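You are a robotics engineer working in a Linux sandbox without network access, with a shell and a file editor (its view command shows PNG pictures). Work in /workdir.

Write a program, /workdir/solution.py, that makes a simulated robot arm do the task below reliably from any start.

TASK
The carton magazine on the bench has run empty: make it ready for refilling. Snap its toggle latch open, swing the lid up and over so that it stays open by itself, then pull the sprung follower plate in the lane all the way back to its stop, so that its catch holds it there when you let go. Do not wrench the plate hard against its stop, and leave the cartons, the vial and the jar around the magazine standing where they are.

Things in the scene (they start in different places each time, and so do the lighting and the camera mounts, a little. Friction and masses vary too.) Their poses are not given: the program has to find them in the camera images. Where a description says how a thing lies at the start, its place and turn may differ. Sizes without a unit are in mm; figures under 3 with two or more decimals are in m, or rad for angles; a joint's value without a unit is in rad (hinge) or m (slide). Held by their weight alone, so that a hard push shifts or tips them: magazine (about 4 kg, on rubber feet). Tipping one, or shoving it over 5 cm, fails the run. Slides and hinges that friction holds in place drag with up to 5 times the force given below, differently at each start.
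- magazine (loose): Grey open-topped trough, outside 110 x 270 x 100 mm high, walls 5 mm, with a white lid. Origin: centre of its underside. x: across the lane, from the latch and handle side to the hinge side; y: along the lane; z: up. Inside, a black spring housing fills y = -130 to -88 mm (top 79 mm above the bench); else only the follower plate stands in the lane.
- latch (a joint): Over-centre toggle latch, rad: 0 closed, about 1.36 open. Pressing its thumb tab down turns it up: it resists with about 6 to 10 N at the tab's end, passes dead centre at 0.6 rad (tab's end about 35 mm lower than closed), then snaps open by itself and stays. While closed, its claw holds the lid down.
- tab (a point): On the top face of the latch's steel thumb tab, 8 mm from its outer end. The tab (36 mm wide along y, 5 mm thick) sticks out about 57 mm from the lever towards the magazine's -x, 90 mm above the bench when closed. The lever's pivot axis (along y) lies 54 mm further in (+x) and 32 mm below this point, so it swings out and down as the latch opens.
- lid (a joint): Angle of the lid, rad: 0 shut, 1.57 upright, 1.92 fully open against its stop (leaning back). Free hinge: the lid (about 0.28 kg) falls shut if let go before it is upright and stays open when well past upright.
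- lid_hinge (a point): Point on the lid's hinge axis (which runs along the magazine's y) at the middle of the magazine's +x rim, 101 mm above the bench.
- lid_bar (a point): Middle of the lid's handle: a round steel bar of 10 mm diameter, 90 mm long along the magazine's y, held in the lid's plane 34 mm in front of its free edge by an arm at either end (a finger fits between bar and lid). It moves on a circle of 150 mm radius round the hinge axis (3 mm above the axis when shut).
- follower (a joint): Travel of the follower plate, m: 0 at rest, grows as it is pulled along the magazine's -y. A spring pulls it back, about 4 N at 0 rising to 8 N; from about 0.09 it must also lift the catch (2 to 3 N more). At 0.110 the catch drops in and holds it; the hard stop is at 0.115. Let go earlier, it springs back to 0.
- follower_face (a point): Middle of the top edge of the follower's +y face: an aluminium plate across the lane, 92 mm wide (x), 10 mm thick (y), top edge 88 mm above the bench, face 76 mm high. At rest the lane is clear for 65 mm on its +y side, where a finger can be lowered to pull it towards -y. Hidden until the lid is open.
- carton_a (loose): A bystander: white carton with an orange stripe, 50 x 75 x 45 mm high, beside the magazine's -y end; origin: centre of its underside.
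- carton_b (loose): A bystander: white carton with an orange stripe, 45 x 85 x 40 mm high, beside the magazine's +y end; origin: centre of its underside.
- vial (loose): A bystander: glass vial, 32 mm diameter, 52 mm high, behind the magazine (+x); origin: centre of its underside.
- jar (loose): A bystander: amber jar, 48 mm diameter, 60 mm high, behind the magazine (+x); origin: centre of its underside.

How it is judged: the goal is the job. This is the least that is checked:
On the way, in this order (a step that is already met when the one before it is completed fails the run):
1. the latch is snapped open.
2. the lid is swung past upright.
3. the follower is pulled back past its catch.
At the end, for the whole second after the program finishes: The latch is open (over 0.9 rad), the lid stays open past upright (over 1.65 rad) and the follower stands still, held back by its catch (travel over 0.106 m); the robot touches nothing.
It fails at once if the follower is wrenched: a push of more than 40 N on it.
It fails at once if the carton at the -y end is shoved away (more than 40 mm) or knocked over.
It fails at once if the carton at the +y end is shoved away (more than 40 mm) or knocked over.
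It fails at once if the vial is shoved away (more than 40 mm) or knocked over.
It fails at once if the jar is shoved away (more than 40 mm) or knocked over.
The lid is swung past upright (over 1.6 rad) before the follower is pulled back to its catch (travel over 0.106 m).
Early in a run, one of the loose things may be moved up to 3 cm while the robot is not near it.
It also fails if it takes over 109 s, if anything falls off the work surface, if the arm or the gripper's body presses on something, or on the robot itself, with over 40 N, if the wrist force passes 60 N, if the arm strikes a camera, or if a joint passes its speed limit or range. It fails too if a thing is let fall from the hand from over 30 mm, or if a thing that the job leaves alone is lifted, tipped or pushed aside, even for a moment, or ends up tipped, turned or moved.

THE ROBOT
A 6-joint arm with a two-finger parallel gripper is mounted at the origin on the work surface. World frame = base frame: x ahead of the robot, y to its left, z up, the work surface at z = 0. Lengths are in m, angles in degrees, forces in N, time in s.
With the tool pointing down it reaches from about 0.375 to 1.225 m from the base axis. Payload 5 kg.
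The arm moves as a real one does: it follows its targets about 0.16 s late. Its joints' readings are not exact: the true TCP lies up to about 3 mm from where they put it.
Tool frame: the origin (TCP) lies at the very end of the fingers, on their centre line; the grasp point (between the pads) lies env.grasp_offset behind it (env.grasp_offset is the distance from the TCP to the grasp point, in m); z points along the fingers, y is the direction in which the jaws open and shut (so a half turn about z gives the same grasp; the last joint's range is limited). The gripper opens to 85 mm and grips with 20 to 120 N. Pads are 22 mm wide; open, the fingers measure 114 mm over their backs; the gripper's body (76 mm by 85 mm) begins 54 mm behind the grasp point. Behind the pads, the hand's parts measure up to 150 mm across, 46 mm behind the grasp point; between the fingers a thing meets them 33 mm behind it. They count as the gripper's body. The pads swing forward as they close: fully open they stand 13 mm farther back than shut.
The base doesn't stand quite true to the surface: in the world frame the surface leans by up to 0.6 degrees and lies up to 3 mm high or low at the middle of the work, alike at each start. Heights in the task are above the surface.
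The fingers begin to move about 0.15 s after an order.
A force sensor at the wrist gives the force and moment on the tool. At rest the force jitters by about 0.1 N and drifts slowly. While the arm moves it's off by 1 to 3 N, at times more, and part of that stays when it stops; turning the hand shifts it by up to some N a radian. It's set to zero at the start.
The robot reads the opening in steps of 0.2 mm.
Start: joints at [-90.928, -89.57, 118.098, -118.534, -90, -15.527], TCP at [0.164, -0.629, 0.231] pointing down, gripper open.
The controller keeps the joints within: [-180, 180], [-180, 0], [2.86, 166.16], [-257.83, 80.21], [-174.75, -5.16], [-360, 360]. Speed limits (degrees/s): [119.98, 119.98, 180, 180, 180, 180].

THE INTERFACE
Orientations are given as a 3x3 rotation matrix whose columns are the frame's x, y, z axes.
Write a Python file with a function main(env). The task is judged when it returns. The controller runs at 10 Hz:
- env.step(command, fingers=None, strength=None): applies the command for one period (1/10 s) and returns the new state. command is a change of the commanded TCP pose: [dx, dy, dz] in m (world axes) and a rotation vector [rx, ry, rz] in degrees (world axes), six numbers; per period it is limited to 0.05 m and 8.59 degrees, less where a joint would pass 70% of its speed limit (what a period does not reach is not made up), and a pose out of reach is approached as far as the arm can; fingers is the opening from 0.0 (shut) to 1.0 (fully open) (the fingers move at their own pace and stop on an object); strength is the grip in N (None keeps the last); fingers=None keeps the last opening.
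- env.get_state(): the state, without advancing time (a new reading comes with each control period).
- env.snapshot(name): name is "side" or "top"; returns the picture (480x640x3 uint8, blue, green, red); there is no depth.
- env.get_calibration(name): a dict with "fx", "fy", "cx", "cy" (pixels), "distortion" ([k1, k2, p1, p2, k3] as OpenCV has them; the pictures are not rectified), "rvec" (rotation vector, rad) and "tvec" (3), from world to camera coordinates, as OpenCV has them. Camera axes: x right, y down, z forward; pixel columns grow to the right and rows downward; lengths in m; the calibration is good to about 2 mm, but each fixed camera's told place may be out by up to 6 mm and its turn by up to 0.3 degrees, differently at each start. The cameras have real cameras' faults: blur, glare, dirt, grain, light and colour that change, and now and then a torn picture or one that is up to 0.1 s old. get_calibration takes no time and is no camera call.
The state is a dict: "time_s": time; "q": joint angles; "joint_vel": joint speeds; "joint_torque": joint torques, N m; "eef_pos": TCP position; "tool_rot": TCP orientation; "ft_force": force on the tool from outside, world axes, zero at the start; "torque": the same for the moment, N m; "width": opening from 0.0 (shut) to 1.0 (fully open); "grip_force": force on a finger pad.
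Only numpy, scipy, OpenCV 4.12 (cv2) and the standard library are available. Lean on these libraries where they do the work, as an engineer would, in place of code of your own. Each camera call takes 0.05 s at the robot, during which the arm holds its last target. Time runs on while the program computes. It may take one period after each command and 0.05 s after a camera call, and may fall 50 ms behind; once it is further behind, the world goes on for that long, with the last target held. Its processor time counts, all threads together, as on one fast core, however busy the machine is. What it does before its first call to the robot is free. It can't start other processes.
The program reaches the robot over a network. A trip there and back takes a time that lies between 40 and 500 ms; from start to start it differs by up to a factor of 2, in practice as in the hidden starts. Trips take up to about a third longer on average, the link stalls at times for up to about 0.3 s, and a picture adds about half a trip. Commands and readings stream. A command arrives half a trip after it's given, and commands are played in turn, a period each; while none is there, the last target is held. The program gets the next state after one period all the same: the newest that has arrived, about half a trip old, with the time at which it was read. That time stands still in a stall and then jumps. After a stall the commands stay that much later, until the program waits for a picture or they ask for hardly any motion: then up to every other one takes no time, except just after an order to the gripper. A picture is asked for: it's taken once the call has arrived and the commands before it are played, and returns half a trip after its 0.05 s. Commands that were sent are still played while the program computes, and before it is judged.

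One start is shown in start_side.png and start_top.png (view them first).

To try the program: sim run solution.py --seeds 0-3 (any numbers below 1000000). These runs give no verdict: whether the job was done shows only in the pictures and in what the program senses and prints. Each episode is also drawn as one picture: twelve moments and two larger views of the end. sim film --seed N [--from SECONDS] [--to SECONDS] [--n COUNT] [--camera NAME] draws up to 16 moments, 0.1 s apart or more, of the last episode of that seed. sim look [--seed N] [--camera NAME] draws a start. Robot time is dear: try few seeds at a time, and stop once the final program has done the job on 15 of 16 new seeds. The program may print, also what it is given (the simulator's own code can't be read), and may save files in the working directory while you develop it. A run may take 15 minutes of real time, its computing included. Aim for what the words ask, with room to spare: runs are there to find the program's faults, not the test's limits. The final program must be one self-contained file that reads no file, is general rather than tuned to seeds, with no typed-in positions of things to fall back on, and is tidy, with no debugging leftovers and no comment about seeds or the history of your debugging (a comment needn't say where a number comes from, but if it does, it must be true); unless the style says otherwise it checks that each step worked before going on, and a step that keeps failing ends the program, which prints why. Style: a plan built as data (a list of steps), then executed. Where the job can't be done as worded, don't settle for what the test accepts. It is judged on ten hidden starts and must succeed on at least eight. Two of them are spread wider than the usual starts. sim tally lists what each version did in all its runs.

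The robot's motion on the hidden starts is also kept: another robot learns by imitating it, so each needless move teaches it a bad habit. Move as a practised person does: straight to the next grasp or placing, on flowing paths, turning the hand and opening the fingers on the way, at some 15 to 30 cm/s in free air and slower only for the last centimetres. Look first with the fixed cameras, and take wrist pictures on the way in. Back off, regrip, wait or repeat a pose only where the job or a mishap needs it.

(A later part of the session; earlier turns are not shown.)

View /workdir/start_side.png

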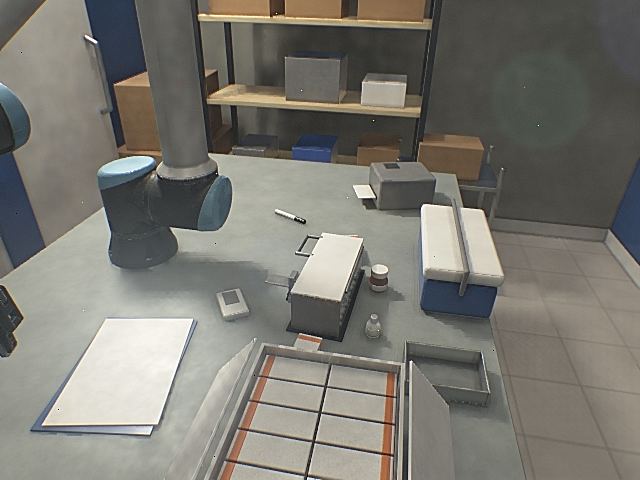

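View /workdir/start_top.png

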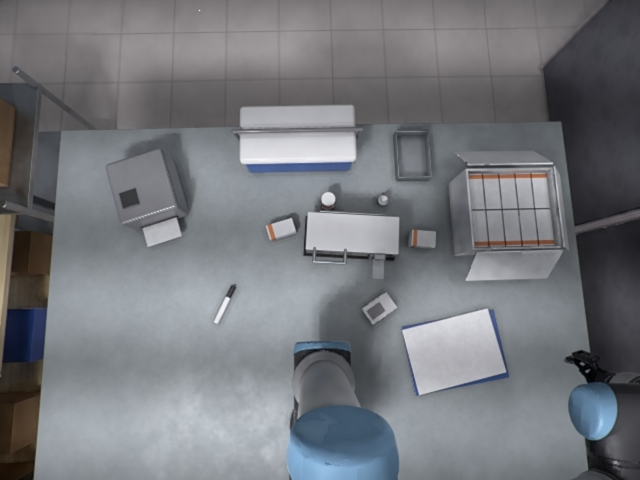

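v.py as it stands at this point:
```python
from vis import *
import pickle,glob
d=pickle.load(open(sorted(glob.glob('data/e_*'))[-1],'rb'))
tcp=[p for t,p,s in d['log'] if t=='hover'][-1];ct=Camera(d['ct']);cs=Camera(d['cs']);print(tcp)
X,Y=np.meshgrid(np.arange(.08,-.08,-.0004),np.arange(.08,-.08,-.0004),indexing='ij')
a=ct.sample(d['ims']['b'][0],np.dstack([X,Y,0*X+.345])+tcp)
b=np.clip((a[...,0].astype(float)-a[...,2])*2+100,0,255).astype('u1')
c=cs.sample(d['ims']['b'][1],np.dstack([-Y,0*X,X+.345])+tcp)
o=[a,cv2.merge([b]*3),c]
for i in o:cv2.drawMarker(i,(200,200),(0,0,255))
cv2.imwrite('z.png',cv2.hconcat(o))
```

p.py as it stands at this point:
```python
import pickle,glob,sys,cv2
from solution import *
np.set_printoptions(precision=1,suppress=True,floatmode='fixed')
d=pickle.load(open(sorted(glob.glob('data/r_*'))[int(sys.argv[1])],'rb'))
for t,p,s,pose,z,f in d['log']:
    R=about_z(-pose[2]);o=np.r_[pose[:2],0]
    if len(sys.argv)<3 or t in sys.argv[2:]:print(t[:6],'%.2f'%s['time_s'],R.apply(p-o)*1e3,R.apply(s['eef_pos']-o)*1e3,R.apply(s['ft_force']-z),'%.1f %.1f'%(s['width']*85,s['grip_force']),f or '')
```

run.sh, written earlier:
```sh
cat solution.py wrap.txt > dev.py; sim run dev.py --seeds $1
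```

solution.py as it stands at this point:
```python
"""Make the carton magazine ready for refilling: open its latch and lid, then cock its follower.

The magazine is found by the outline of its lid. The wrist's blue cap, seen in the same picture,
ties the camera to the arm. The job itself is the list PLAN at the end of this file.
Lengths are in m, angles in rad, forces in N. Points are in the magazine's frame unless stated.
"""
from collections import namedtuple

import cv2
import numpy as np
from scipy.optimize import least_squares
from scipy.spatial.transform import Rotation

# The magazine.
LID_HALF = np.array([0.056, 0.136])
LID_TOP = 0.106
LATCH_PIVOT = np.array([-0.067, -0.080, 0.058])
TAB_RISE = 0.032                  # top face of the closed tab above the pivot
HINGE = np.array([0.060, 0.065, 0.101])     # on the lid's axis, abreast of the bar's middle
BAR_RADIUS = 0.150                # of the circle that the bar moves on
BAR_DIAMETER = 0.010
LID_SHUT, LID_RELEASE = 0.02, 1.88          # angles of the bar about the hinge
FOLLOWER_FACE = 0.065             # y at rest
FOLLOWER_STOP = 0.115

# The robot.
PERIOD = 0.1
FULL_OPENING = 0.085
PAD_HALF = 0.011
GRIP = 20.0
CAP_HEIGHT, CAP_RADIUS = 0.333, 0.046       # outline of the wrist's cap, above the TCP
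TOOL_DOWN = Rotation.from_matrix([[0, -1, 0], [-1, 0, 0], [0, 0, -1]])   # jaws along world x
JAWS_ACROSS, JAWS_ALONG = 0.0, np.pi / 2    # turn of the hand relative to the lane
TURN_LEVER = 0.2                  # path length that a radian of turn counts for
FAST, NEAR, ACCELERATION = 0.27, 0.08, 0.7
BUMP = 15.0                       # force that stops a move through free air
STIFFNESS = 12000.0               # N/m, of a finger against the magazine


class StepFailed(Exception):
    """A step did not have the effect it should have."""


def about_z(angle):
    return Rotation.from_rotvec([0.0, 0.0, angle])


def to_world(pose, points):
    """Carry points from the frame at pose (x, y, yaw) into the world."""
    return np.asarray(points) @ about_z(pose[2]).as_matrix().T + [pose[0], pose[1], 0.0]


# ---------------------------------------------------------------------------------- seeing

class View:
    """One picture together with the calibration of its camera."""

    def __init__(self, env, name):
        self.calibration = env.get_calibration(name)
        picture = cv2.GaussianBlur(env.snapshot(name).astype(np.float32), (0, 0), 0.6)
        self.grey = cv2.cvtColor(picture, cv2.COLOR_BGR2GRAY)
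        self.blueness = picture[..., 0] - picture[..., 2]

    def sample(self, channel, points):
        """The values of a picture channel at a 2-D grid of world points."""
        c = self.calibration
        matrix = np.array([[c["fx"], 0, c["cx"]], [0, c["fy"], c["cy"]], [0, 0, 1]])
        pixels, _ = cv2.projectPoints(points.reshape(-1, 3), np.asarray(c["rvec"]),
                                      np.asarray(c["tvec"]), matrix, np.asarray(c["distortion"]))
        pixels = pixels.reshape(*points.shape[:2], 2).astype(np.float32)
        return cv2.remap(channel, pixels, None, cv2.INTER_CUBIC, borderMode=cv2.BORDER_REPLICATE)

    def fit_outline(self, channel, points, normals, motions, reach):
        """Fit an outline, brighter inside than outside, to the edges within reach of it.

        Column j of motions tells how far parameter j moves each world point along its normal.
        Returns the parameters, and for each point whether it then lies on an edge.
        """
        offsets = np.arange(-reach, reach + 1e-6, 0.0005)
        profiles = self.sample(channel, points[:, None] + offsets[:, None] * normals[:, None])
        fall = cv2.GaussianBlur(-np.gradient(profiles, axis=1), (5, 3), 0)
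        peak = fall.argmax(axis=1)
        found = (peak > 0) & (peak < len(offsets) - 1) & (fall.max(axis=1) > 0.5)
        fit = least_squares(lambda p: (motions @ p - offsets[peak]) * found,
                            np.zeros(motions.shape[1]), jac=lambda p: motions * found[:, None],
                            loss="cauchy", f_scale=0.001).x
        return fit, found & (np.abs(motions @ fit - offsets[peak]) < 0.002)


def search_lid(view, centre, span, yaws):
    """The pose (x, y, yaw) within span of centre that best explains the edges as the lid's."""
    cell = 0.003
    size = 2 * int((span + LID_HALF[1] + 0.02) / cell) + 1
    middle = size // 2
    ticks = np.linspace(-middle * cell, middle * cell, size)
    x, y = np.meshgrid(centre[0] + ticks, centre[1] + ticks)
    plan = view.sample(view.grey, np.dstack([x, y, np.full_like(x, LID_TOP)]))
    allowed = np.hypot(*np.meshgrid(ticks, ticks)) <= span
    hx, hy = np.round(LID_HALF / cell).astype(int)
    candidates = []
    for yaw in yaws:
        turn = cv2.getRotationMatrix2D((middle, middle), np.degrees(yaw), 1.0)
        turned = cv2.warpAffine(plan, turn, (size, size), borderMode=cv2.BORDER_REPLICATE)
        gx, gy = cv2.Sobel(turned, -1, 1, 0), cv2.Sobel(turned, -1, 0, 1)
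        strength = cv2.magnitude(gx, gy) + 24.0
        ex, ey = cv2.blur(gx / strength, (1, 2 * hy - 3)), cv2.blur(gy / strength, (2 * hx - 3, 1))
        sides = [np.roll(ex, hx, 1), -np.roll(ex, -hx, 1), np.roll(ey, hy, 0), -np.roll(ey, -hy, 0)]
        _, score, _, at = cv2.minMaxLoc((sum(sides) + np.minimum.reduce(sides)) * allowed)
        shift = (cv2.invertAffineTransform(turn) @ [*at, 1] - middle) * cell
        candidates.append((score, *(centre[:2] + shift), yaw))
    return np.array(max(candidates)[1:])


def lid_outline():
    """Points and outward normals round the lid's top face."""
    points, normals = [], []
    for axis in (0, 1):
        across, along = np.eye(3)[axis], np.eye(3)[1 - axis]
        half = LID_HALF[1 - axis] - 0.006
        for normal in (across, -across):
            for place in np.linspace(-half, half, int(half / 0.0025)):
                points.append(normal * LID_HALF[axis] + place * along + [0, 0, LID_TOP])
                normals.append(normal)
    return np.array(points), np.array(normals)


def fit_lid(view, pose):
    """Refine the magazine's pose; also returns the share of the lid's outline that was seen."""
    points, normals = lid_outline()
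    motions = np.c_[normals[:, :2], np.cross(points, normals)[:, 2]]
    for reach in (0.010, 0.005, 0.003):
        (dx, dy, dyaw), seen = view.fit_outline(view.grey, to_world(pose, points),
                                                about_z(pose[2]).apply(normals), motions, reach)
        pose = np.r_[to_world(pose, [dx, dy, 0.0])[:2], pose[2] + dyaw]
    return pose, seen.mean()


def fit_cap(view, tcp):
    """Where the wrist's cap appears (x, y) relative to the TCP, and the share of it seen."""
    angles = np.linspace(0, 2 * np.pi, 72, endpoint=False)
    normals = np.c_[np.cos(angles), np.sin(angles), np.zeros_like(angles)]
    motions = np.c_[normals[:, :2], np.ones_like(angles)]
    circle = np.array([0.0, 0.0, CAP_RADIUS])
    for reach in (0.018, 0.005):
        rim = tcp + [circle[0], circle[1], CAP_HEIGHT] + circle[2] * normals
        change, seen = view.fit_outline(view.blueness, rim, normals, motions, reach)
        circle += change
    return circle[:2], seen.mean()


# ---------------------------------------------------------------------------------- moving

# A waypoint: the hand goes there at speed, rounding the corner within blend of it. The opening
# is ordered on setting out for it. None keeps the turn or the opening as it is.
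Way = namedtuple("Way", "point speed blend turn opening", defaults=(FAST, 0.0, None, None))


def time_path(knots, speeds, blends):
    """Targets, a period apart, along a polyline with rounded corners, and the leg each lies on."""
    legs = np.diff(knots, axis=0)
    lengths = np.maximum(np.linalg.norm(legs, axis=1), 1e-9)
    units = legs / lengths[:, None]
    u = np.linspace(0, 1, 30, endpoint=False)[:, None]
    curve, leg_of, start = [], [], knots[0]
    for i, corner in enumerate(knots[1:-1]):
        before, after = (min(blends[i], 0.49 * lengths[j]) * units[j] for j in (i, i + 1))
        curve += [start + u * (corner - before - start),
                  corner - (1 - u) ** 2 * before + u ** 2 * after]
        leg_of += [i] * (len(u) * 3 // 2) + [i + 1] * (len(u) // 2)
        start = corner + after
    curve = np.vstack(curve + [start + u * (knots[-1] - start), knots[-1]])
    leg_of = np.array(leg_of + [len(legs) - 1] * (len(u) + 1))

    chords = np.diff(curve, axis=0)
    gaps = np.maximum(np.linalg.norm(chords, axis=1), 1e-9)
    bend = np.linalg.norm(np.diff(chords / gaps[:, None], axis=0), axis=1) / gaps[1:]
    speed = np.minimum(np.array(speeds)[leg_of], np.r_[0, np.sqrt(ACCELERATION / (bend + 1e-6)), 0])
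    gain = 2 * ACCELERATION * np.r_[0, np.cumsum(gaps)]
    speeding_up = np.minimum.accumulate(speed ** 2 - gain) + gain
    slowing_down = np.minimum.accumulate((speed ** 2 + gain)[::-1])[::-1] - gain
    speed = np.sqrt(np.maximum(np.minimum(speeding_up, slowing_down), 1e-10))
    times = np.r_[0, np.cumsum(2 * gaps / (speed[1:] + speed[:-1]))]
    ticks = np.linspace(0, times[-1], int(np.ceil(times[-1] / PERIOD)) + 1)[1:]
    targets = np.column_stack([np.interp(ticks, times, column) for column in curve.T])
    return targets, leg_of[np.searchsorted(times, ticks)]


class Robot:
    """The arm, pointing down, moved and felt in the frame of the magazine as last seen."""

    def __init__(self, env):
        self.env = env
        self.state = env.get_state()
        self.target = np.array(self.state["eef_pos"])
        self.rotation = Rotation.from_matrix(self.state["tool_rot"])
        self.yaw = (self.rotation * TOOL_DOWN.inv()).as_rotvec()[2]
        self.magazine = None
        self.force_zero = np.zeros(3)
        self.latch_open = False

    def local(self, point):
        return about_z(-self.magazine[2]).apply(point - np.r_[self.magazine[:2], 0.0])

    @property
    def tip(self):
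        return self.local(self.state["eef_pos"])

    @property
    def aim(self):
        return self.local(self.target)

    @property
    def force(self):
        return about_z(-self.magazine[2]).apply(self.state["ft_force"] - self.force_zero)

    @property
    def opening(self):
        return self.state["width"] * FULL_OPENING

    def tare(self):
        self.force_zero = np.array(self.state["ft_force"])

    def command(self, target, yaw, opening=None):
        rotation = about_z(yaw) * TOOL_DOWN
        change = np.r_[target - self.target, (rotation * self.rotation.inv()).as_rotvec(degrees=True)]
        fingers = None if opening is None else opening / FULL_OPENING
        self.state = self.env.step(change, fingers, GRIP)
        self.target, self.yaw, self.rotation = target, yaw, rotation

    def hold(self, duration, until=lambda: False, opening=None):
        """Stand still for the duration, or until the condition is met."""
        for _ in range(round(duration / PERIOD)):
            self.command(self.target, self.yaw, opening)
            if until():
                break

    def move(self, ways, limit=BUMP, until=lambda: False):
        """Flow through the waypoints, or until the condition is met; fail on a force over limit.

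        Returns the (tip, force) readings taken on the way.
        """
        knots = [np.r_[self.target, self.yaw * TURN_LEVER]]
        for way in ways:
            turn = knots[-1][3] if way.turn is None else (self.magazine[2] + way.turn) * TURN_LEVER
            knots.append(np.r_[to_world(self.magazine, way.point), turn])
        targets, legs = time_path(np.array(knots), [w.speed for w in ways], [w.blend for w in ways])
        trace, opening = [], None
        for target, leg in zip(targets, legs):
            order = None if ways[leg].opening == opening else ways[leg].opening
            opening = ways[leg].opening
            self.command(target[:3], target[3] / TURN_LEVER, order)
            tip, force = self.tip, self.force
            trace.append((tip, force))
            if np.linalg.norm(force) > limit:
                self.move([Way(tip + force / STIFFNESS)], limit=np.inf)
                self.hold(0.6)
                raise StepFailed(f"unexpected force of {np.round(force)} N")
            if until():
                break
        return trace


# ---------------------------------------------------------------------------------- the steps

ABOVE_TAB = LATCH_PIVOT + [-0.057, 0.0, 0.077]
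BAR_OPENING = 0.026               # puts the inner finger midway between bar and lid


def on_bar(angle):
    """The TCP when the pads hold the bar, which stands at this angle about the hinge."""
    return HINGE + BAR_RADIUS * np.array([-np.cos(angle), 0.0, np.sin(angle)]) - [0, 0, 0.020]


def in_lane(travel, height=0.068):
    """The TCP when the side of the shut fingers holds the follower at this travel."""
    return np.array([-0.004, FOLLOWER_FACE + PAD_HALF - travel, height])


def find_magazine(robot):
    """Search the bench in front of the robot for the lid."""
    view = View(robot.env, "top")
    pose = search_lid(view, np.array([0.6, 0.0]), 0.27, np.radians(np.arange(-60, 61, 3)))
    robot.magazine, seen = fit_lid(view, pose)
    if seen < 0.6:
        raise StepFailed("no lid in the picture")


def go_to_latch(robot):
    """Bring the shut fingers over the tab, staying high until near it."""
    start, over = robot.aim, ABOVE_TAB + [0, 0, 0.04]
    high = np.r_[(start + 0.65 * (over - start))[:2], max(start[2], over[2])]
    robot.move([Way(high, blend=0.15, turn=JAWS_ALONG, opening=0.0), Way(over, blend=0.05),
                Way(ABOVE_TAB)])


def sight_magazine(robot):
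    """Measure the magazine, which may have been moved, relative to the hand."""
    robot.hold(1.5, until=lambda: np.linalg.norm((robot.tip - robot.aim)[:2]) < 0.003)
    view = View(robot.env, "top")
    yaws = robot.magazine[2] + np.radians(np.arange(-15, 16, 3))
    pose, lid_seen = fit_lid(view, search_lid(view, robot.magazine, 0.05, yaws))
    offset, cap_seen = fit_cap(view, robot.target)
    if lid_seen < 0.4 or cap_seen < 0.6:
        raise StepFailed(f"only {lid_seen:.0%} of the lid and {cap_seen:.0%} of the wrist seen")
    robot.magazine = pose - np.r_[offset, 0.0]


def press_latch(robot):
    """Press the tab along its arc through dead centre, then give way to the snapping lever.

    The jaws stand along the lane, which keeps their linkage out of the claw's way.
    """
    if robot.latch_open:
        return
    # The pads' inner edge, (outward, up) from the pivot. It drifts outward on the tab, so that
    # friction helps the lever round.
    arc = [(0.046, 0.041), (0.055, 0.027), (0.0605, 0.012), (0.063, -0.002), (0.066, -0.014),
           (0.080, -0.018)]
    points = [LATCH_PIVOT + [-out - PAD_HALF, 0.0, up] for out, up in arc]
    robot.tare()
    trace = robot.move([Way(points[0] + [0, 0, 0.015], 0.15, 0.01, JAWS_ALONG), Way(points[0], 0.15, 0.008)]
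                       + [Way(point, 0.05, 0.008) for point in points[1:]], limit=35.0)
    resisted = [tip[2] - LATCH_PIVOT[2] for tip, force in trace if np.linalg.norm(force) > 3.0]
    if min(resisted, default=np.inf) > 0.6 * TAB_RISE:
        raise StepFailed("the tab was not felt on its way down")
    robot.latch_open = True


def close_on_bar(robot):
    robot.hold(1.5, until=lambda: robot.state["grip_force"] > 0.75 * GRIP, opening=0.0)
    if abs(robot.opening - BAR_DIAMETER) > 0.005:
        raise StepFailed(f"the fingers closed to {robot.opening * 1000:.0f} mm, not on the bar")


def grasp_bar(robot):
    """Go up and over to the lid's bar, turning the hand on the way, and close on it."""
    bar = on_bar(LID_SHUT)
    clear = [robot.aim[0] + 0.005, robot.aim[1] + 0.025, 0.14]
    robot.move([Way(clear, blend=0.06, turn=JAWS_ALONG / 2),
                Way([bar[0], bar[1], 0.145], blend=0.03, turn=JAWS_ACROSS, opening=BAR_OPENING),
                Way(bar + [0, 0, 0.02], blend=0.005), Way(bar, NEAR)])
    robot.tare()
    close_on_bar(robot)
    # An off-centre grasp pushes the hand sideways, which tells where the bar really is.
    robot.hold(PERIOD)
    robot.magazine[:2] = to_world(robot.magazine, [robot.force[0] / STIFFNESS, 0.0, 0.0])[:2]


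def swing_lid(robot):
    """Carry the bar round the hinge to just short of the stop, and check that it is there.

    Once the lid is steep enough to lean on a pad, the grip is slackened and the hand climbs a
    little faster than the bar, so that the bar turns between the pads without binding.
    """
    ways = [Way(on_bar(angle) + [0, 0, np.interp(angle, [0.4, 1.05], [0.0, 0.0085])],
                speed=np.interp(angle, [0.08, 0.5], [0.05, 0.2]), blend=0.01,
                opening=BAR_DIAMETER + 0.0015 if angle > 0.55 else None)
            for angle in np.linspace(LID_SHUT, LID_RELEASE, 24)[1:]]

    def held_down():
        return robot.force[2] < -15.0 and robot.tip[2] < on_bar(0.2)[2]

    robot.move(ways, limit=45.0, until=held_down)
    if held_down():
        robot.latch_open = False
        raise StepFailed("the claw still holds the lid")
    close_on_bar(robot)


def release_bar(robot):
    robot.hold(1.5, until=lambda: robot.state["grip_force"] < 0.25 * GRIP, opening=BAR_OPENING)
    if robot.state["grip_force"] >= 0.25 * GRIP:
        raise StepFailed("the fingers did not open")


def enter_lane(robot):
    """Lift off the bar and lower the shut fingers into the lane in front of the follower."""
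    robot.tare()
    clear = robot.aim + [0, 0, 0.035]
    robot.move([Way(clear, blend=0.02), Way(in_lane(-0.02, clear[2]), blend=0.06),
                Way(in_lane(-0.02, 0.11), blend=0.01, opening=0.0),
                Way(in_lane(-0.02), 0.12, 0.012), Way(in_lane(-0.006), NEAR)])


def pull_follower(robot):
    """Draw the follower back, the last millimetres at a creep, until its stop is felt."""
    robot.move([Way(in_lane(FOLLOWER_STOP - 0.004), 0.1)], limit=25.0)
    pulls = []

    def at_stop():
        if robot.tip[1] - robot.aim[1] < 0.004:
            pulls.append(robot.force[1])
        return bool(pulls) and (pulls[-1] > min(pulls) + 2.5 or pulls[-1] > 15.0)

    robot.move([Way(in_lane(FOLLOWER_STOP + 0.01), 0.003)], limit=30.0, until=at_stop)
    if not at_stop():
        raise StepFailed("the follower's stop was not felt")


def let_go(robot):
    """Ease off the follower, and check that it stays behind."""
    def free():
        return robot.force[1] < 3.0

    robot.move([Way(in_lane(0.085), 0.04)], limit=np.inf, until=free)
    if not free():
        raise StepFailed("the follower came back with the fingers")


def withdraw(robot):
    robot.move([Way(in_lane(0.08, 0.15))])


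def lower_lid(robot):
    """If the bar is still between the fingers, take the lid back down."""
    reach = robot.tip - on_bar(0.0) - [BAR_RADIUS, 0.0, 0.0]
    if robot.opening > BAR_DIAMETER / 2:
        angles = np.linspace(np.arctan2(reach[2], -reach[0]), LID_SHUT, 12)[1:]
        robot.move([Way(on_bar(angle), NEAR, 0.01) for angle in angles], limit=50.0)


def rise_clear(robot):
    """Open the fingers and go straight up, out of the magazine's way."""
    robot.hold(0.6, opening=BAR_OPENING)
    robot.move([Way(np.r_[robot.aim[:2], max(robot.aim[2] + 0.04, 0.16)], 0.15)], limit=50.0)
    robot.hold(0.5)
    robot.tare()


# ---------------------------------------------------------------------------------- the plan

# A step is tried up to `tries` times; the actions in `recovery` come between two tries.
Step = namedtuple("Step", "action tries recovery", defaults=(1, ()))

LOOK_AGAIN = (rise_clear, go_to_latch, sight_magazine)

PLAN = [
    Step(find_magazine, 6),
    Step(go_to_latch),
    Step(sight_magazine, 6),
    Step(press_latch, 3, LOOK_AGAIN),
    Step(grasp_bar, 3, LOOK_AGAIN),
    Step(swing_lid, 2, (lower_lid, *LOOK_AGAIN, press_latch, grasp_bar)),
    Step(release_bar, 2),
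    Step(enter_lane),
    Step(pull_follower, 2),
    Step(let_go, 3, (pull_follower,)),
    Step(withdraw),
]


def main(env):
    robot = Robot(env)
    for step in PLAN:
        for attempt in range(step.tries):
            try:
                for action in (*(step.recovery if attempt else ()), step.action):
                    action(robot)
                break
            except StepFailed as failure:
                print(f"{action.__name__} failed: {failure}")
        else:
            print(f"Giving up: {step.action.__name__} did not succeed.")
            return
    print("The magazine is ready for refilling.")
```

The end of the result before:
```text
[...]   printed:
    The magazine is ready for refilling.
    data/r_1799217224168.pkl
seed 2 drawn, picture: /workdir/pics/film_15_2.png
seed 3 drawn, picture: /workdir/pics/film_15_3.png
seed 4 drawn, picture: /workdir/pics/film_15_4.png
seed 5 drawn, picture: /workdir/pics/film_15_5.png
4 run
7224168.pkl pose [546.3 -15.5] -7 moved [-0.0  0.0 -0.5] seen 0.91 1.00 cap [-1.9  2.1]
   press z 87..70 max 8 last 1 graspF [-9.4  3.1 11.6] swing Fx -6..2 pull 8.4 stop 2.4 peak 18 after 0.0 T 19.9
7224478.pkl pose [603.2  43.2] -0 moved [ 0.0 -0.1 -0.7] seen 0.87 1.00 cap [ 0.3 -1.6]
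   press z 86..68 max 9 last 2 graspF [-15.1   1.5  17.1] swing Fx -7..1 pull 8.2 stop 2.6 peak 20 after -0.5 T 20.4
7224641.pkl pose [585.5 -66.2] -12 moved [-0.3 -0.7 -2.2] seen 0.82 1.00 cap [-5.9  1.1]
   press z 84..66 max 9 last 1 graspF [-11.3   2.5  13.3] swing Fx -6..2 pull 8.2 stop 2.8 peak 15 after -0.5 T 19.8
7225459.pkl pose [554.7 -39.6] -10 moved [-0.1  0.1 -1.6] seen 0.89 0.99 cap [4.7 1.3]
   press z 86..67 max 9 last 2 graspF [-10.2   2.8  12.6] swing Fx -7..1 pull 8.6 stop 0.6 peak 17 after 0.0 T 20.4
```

```bash
cd /workdir; sed -i 's/CAP_HEIGHT, CAP_RADIUS = 0.333/CAP_HEIGHT, CAP_RADIUS = 0.324/' solution.py; sh run.sh 11,12,13,19,26,27 | grep -v drawn || true; python3 st.py 6
```

View /workdir/z.png

```text
seed 11: ran (23.32 s, 0.16 s of it while the program computed)
  peaks (forces smoothed over 0.04 s; joint_speed as a share of its limit): {'wrist_N': 19.93, 'joint_speed': 0.45}
  printed:
    The magazine is ready for refilling.
    data/r_1799217272060.pkl
seed 12: ran (23.95 s, 0.17 s of it while the program computed)
  peaks (forces smoothed over 0.04 s; joint_speed as a share of its limit): {'wrist_N': 22.46, 'joint_speed': 0.46}
  printed:
    The magazine is ready for refilling.
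    data/r_1799217272625.pkl
seed 13: ran (22.77 s, 0.12 s of it while the program computed)
  peaks (forces smoothed over 0.04 s; joint_speed as a share of its limit): {'wrist_N': 20.08, 'joint_speed': 0.44}
  printed:
    The magazine is ready for refilling.
    data/r_1799217271253.pkl
seed 19: ran (23.18 s, 0.16 s of it while the program computed)
  peaks (forces smoothed over 0.04 s; joint_speed as a share of its limit): {'wrist_N': 17.98, 'joint_speed': 0.39}
  printed:
    The magazine is ready for refilling.
    data/r_1799217272404.pkl
seed 26: ran (22.96 s, 0.12 s of it while the program computed)
  peaks (forces smoothed over 0.04 s; joint_speed as a share of its limit): {'wrist_N': 19.18, 'joint_speed': 0.45}
  printed:
    The magazine is ready for refilling.
    data/r_1799217301997.pkl
seed 27: ran (23.59 s, 0.2 s of it while the program computed)
  peaks (forces smoothed over 0.04 s; joint_speed as a share of its limit): {'wrist_N': 24.21, 'joint_speed': 0.44}
  printed:
    The magazine is ready for refilling.
    data/r_1799217304441.pkl
6 run
7271253.pkl pose [610.1 -26.3] -8 moved [-0.1 -0.0 -1.8] seen 0.85 1.00 cap [3.1 2.1]
   press z 88..69 max 9 last 2 graspF [-9.5  2.5 12.9] swing Fx -6..2 pull 8.1 stop 0.1 peak 18 after -0.4 T 20.7
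7272060.pkl pose [541.2 -84.0] -17 moved [ 0.0  0.5 -3.0] seen 0.65 1.00 cap [-6.4 -0.7]
   press z 88..71 max 8 last 1 graspF [-10.8  -0.5  12.9] swing Fx -5..2 pull 8.4 stop 0.4 peak 18 after 0.0 T 21.0
7272404.pkl pose [589.9 103.6] -36 moved [0.1 0.0 0.6] seen 0.99 1.00 cap [3.1 4.2]
   press z 84..66 max 9 last 2 graspF [-4.5 -1.9  7.4] swing Fx -8..1 pull 8.1 stop -0.4 peak 17 after -0.1 T 21.2
7272625.pkl pose [504.2 203.9] 21 moved [-0.1 -0.1 -1.5] seen 0.85 1.00 cap [-1.3  1.3]
   press z 87..64 max 10 last 1 graspF [-10.8   3.7  12.7] swing Fx -5..3 pull 8.1 stop 1.3 peak 19 after -0.2 T 21.6
7301997.pkl pose [ 522.3 -141.8] -23 moved [ 0.1 -0.2 -0.1] seen 0.86 0.93 cap [-8.9  0.6]
   press z 87..67 max 9 last 2 graspF [-12.0   2.5  14.6] swing Fx -7..2 pull 8.5 stop -0.8 peak 18 after -0.2 T 20.8
7304441.pkl pose [591.7 -93.5] -8 moved [ 8.0 -1.1 -3.1] seen 0.55 1.00 cap [ 5.2 -2.6]
   press z 85..63 max 16 last 1 graspF [-8.4  3.7  9.4] swing Fx -7..1 pull 8.4 stop 0.4 peak 15 after 0.0 T 21.2
```

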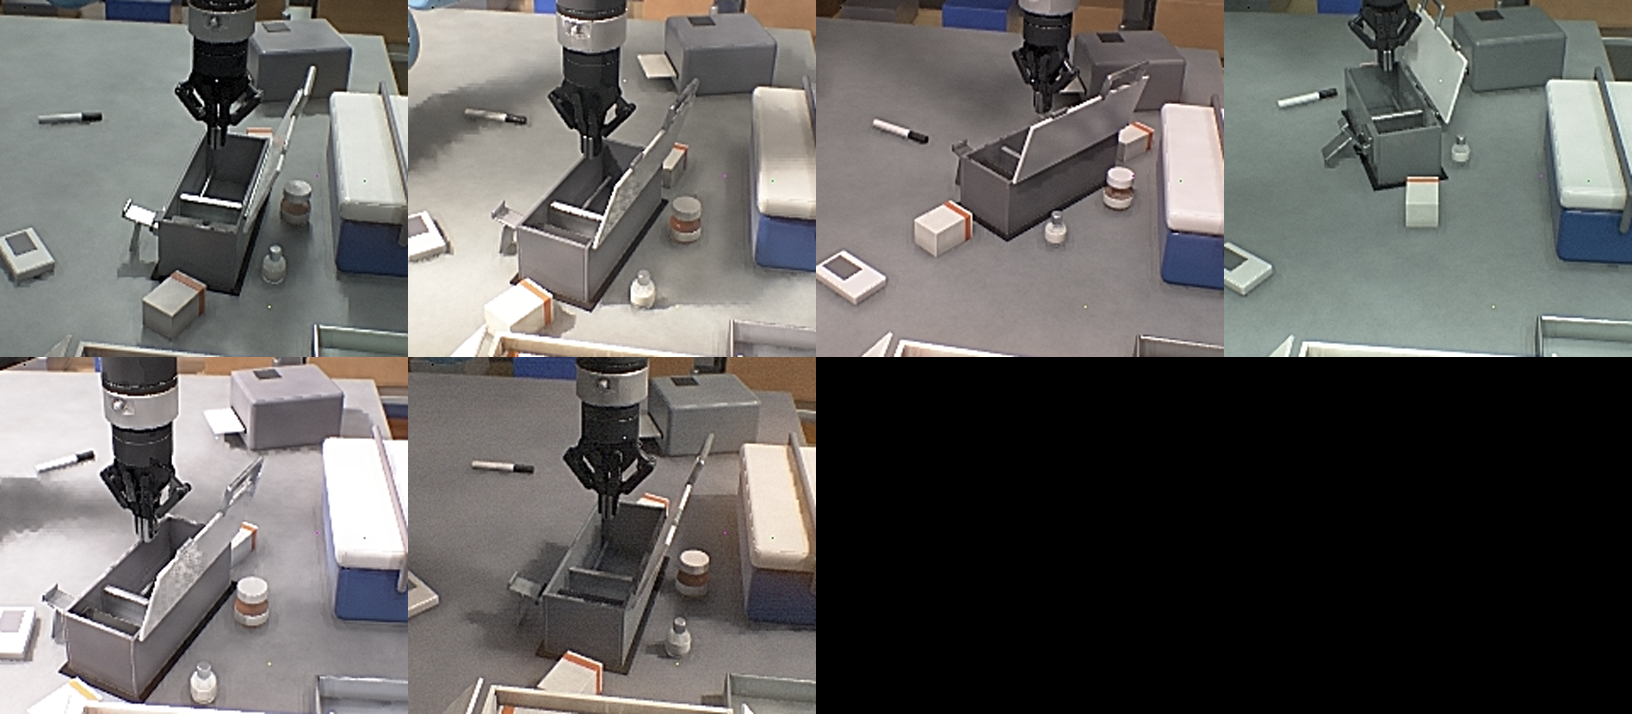

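```bash
cd /workdir; cat > v.py <<'E'
import pickle,glob,sys
from solution import *
class E:
    def __init__(s,im,c):s.im=im;s.c=c
    def snapshot(s,n):return s.im
    def get_calibration(s,n):return s.c
o=[]
for fn in sys.argv[1:]:
  d=pickle.load(open(glob.glob('data/r_*'+fn+'*')[0],'rb'));r=[]
  for (t,n,im,c,tg,s),tag in zip(d['ims'][:2],('go_to_latch','press_latch')):
    v=View(E(im,c),n);p=[l[3] for l in d['log'] if l[0]==tag][0];p,seen=fit_lid(v,p);print(p,seen,s['time_s'])
    X,Y=np.meshgrid(np.arange(.13,-.17,-.0005),np.arange(.2,-.2,-.0005),indexing='ij')
    a=v.sample(im,to_world(p,np.dstack([X,Y,0*X+LID_TOP])))
    for q in lid_outline()[0]:cv2.circle(a,(int((.2-q[1])*2000),int((.13-q[0])*2000)),1,(0,0,255))
    r.append(a)
  o.append(cv2.hconcat(r))
cv2.imwrite('z.png',cv2.vconcat(o))
E
python3 v.py 7304441 7272060; python3 p.py -1 press_latch grasp_bar swing_lid | head -90
```

View /workdir/z.png

```text
[ 0.58371477 -0.09239072 -0.13972522] 0.9583333333333334 0.2833
[ 0.58358265 -0.09235013 -0.14212499] 0.8680555555555556 4.2
[ 0.54124259 -0.08449217 -0.2933735 ] 0.9722222222222222 0.3417
[ 0.54901464 -0.08639615 -0.29410143] 0.4652777777777778 4.2583
press_ 4.33 [-125.9  -81.9  131.7] [-126.3  -82.3  135.0] [ 0.1 -0.2  0.2] 0.0 0.0 
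press_ 4.38 [-124.9  -80.9  121.9] [-126.3  -82.3  135.0] [-0.1  0.2  0.3] 0.0 0.0 
press_ 4.50 [-124.1  -80.1  110.4] [-126.3  -82.3  135.0] [-0.1 -0.1  0.2] 0.0 0.0 
press_ 4.50 [-124.1  -80.0  104.3] [-126.3  -82.3  135.0] [-0.1 -0.1  0.2] 0.0 0.0 
press_ 4.72 [-125.5  -80.0   98.0] [-125.5  -81.9  130.3] [ 0.0 -0.3  0.6] 0.0 0.0 
press_ 4.81 [-127.5  -80.0   93.6] [-125.2  -81.3  125.5] [-0.2  0.1 -0.7] 0.0 0.0 
press_ 4.93 [-130.0  -80.0   89.6] [-124.4  -80.8  118.2] [0.3 0.1 0.9] 0.0 0.0 
press_ 5.02 [-132.4  -80.0   85.3] [-124.2  -80.3  111.7] [0.4 0.2 0.4] 0.0 0.0 
press_ 5.11 [-134.4  -80.0   80.9] [-124.4  -80.2  105.4] [-0.1 -0.2  0.2] 0.0 0.0 
press_ 5.22 [-136.1  -80.0   76.4] [-125.8  -80.0   98.9] [ 0.2  0.1 -0.0] 0.0 0.0 
press_ 5.33 [-137.7  -80.0   71.8] [-127.8  -80.0   93.8] [ 0.3 -0.1  0.2] 0.0 0.0 
press_ 5.42 [-138.9  -80.0   67.1] [-130.1  -80.0   89.4] [-0.0 -0.3 -0.0] 0.0 0.0 
press_ 5.53 [-139.9  -80.0   62.4] [-132.5  -80.1   84.9] [-8.8  0.6 10.7] -0.0 5.5 
press_ 5.62 [-140.8  -80.0   57.6] [-134.4  -80.1   81.1] [-11.4   0.1  10.4] -0.0 6.0 
press_ 5.67 [-141.8  -80.0   52.9] [-135.5  -80.1   78.8] [-11.9  -0.1  10.2] -0.0 6.0 
press_ 5.82 [-143.1  -80.0   48.2] [-138.1  -79.9   71.6] [-11.9  -1.8   6.5] -0.0 5.0 
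press_ 5.92 [-146.1  -80.0   44.4] [-139.4  -79.9   67.0] [-8.7 -1.2  3.6] -0.0 3.4 
press_ 5.99 [-150.4  -80.0   42.2] [-140.0  -79.9   63.5] [-6.3 -1.0  2.5] -0.0 2.4 
press_ 6.09 [-155.0  -80.0   40.8] [-140.7  -80.0   58.9] [-1.8 -0.3  0.6] -0.0 0.6 
press_ 6.22 [-158.0  -80.0   40.0] [-141.8  -80.0   53.1] [ 0.2 -0.1 -0.1] 0.0 0.0 
grasp_ 6.31 [-157.9  -79.5   42.0] [-143.3  -80.1   49.1] [0.5 0.2 0.3] 0.0 0.0 
grasp_ 6.42 [-157.7  -78.3   46.9] [-146.8  -80.0   44.9] [ 0.1 -0.1 -0.3] 0.0 0.0 
grasp_ 6.51 [-157.2  -76.1   55.6] [-150.1  -80.0   42.9] [-0.1 -0.4  0.0] 0.0 0.0 
grasp_ 6.62 [-156.6  -73.1   67.6] [-154.7  -80.0   41.1] [-0.6 -0.2 -0.3] 0.0 0.0 
grasp_ 6.72 [-155.9  -69.6   81.5] [-156.9  -79.8   40.9] [-0.3 -0.2 -0.4] 0.0 0.0 
grasp_ 6.83 [-155.2  -66.2   95.3] [-157.6  -79.0   43.6] [-0.4 -0.3 -0.8] 0.0 0.0 
grasp_ 6.91 [-154.5  -62.7  109.1] [-157.6  -78.0   47.5] [ 0.3  0.2 -0.6] 0.0 0.0 
grasp_ 7.02 [-152.9  -57.6  121.6] [-157.2  -75.8   56.5] [-0.6 -0.3 -1.0] 0.0 0.0 
grasp_ 7.08 [-149.4  -49.5  131.4] [-156.8  -74.0   63.8] [-0.5 -0.5 -0.1] 0.0 0.0 0.30588235294117644
grasp_ 7.22 [-144.1  -38.6  137.9] [-155.7  -69.6   82.1] [-0.2 -0.9  0.4] 0.0 0.0 
grasp_ 7.31 [-137.3  -25.1  141.1] [-155.1  -66.8   93.4] [ 0.1 -0.4  0.4] 0.0 0.0 
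grasp_ 7.42 [-129.4  -10.2  141.9] [-154.0  -62.5  108.0] [-0.3 -1.1  0.4] 0.0 0.0 
grasp_ 7.51 [-121.6    4.9  142.5] [-152.2  -57.5  119.1] [-0.2 -0.4  0.7] 0.0 0.0 
grasp_ 7.62 [-113.7   19.9  143.1] [-148.5  -48.9  129.6] [ 0.0 -0.2 -0.1] 13.2 0.0 
grasp_ 7.71 [-105.8   34.9  143.7] [-143.8  -39.2  135.8] [-0.7 -0.6  0.1] 25.5 0.0 
grasp_ 7.78 [-98.7  48.3 144.3] [-139.7  -30.9  138.6] [-0.7 -1.6  0.5] 26.0 0.0 
grasp_ 7.78 [-93.7  57.8 142.1] [-139.7  -30.9  138.6] [-0.7 -1.6  0.5] 26.0 0.0 
grasp_ 8.03 [-91.0  63.1 136.0] [-120.4    6.4  142.6] [0.4 0.5 0.7] 26.0 0.0 
grasp_ 8.13 [-90.0  65.0 126.0] [-112.6   21.3  143.3] [ 1.4  0.3 -0.1] 26.0 0.0 
grasp_ 8.22 [-90.0  65.0 112.4] [-106.0   33.9  143.8] [0.1 0.8 0.6] 26.0 0.0 
grasp_ 8.32 [-90.0  65.0 102.5] [-99.5  46.2 143.6] [ 0.8 -0.0  0.3] 26.0 0.0 
grasp_ 8.39 [-90.0  65.0  94.8] [-96.1  52.8 142.2] [0.6 0.1 0.7] 26.0 0.0 
grasp_ 8.47 [-90.0  65.0  87.3] [-93.2  58.3 138.9] [0.7 0.3 0.8] 26.0 0.0 
grasp_ 8.56 [-90.0  65.0  84.0] [-91.1  62.3 132.0] [-0.2 -0.6  0.2] 26.0 0.0 
grasp_ 8.73 [-90.0  65.0  84.0] [-90.0  64.6 112.8] [ 0.0  0.1 -0.4] 26.0 0.0 
grasp_ 8.82 [-90.0  65.0  84.0] [-90.0  64.9 103.8] [ 0.6  0.6 -0.7] 26.0 0.0 
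grasp_ 8.91 [-90.0  65.0  84.0] [-90.2  64.9  96.7] [-6.8  0.5  5.6] 26.0 3.5 
grasp_ 9.02 [-90.0  65.0  84.0] [-90.3  65.0  89.4] [-11.3   0.6  10.1] 26.0 5.7 
grasp_ 9.12 [-90.0  65.0  84.0] [-90.5  65.0  85.5] [-11.6   0.4  10.2] 26.0 5.9 
grasp_ 9.22 [-90.0  65.0  84.0] [-90.9  65.2  84.1] [-16.8   3.7  13.3] 12.9 8.3 
grasp_ 9.32 [-90.0  65.0  84.0] [-90.4  65.2  84.0] [-7.2  3.5  7.4] 9.1 21.5 
grasp_ 9.42 [-90.0  65.0  84.0] [-90.3  65.2  83.9] [-8.4  3.7  9.4] 9.1 21.7 
swing_ 9.49 [-89.3  65.0  87.3] [-89.6  65.2  83.9] [-8.8  3.6  9.9] 9.1 21.8 
swing_ 9.60 [-89.2  65.0  93.0] [-89.6  65.2  83.9] [-8.8  3.8 10.0] 9.1 21.8 
swing_ 9.71 [-88.7  65.0  99.5] [-89.6  65.2  83.9] [-8.9  3.8  9.8] 9.1 21.8 
swing_ 9.82 [-87.8  65.0 106.1] [-89.6  65.2  83.9] [-8.7  3.6  9.7] 9.1 21.8 
swing_ 9.90 [-86.1  65.0 114.4] [-89.7  65.2  84.4] [-1.5  2.1 -3.0] 9.1 20.6 
swing_ 9.99 [-83.8  65.0 123.4] [-89.7  65.2  86.6] [-0.3  2.4 -3.4] 9.1 20.6 
swing_ 10.12 [-81.2  65.0 131.4] [-89.4  65.2  93.0] [ 0.8  3.2 -3.9] 9.1 20.5 
swing_ 10.22 [-78.0  65.0 139.7] [-88.9  65.2  98.6] [ 0.8  3.1 -3.5] 9.1 20.5 
swing_ 10.31 [-73.9  65.0 149.2] [-88.0  65.2 104.8] [ 0.2  2.8 -3.6] 9.1 20.4 
swing_ 10.43 [-69.3  65.0 158.5] [-86.2  65.2 114.0] [-1.5  3.4 -2.6] 9.1 20.3 0.13529411764705881
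swing_ 10.53 [-64.9  65.0 166.3] [-84.2  65.2 122.3] [-3.4  2.1 -2.6] 9.1 20.3 
swing_ 10.57 [-60.1  65.0 173.8] [-83.2  65.2 125.7] [-4.2  2.8 -1.6] 9.1 20.3 
swing_ 10.66 [-54.4  65.0 181.8] [-80.7  65.2 133.2] [-5.7  1.9 -1.2] 9.1 20.3 
swing_ 10.82 [-48.5  65.0 189.1] [-74.5  65.1 148.1] [-7.1  1.0  0.6] 9.1 20.3 
swing_ 10.92 [-42.8  65.0 195.5] [-70.1  65.1 156.6] [-1.1  0.7 -0.8] 11.5 0.8 
swing_ 11.01 [-36.3  65.0 202.1] [-65.9  65.0 164.1] [-1.5  0.3 -1.3] 11.5 0.7 
swing_ 11.12 [-29.0  65.0 208.6] [-60.6  65.0 172.6] [-1.6  0.4 -1.0] 11.5 0.7 
swing_ 11.22 [-22.2  65.0 214.0] [-54.7  65.0 181.0] [-0.9  0.3 -1.0] 11.5 0.7 
swing_ 11.32 [-15.6  65.0 218.6] [-49.0  65.0 188.2] [-1.1  0.0 -0.9] 11.5 0.6 
swing_ 11.42 [ -7.9  65.0 223.1] [-43.5  65.0 194.4] [-1.4  0.5 -1.1] 11.5 0.6 
swing_ 11.48 [ -1.5  65.0 226.2] [-39.3  65.0 198.8] [-1.0  0.4 -1.6] 11.5 0.6 
swing_ 11.57 [  6.3  65.0 229.4] [-33.6  65.0 204.2] [-1.3 -0.4 -1.2] 11.5 0.6 
swing_ 11.72 [ 15.1  65.0 232.5] [-22.7  65.0 213.3] [-0.6 -0.0 -0.7] 11.5 0.5 
swing_ 11.80 [ 23.7  65.0 234.9] [-17.5  65.0 217.0] [-0.8 -0.3 -0.6] 11.5 0.5 
swing_ 11.88 [ 31.6  65.0 236.7] [-12.1  65.0 220.4] [-1.1 -0.1 -0.3] 11.5 0.5 
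swing_ 12.03 [ 40.4  65.0 238.1] [ -1.0  64.9 226.2] [-1.5 -0.2  0.9] 11.5 0.9 
swing_ 12.12 [ 49.7  65.0 239.0] [  5.6  64.9 228.9] [-1.7 -0.5  1.1] 11.5 0.9 
swing_ 12.22 [ 58.2  65.0 239.4] [ 14.0  65.0 232.0] [-1.3  0.0  1.3] 11.5 0.7 
swing_ 12.33 [ 66.5  65.0 239.2] [ 23.7  64.9 234.8] [-1.1  0.4  1.0] 11.5 0.6 
swing_ 12.38 [ 75.7  65.0 238.6] [ 27.2  64.9 235.6] [-0.8  0.7  1.0] 11.5 0.6 
swing_ 12.47 [ 84.7  65.0 237.3] [ 35.0  64.9 237.1] [-0.6  0.5  0.8] 11.5 0.5 
swing_ 12.62 [ 92.8  65.0 235.8] [ 49.1  64.9 238.9] [-0.5 -0.1 -0.0] 11.5 0.4 
swing_ 12.70 [102.3  65.0 233.3] [ 55.5  64.9 239.2] [-0.5  0.2  0.2] 11.5 0.3 
swing_ 12.81 [105.6  65.0 232.4] [ 64.8  65.0 239.2] [-0.8  0.2  0.7] 11.5 0.3 
swing_ 12.90 [105.6  65.0 232.4] [ 73.0  65.0 238.7] [-0.3  0.4  0.5] 11.5 0.2 
swing_ 13.03 [105.6  65.0 232.4] [ 84.0  64.9 237.3] [-0.4 -0.2  0.1] 11.5 0.1 
swing_ 13.10 [105.6  65.0 232.4] [ 90.5  65.0 236.1] [-0.2  0.3  0.4] 11.5 0.1 
swing_ 13.22 [105.6  65.0 232.4] [ 99.6  65.0 234.0] [ 1.0  0.1 -0.3] 11.5 0.0
```

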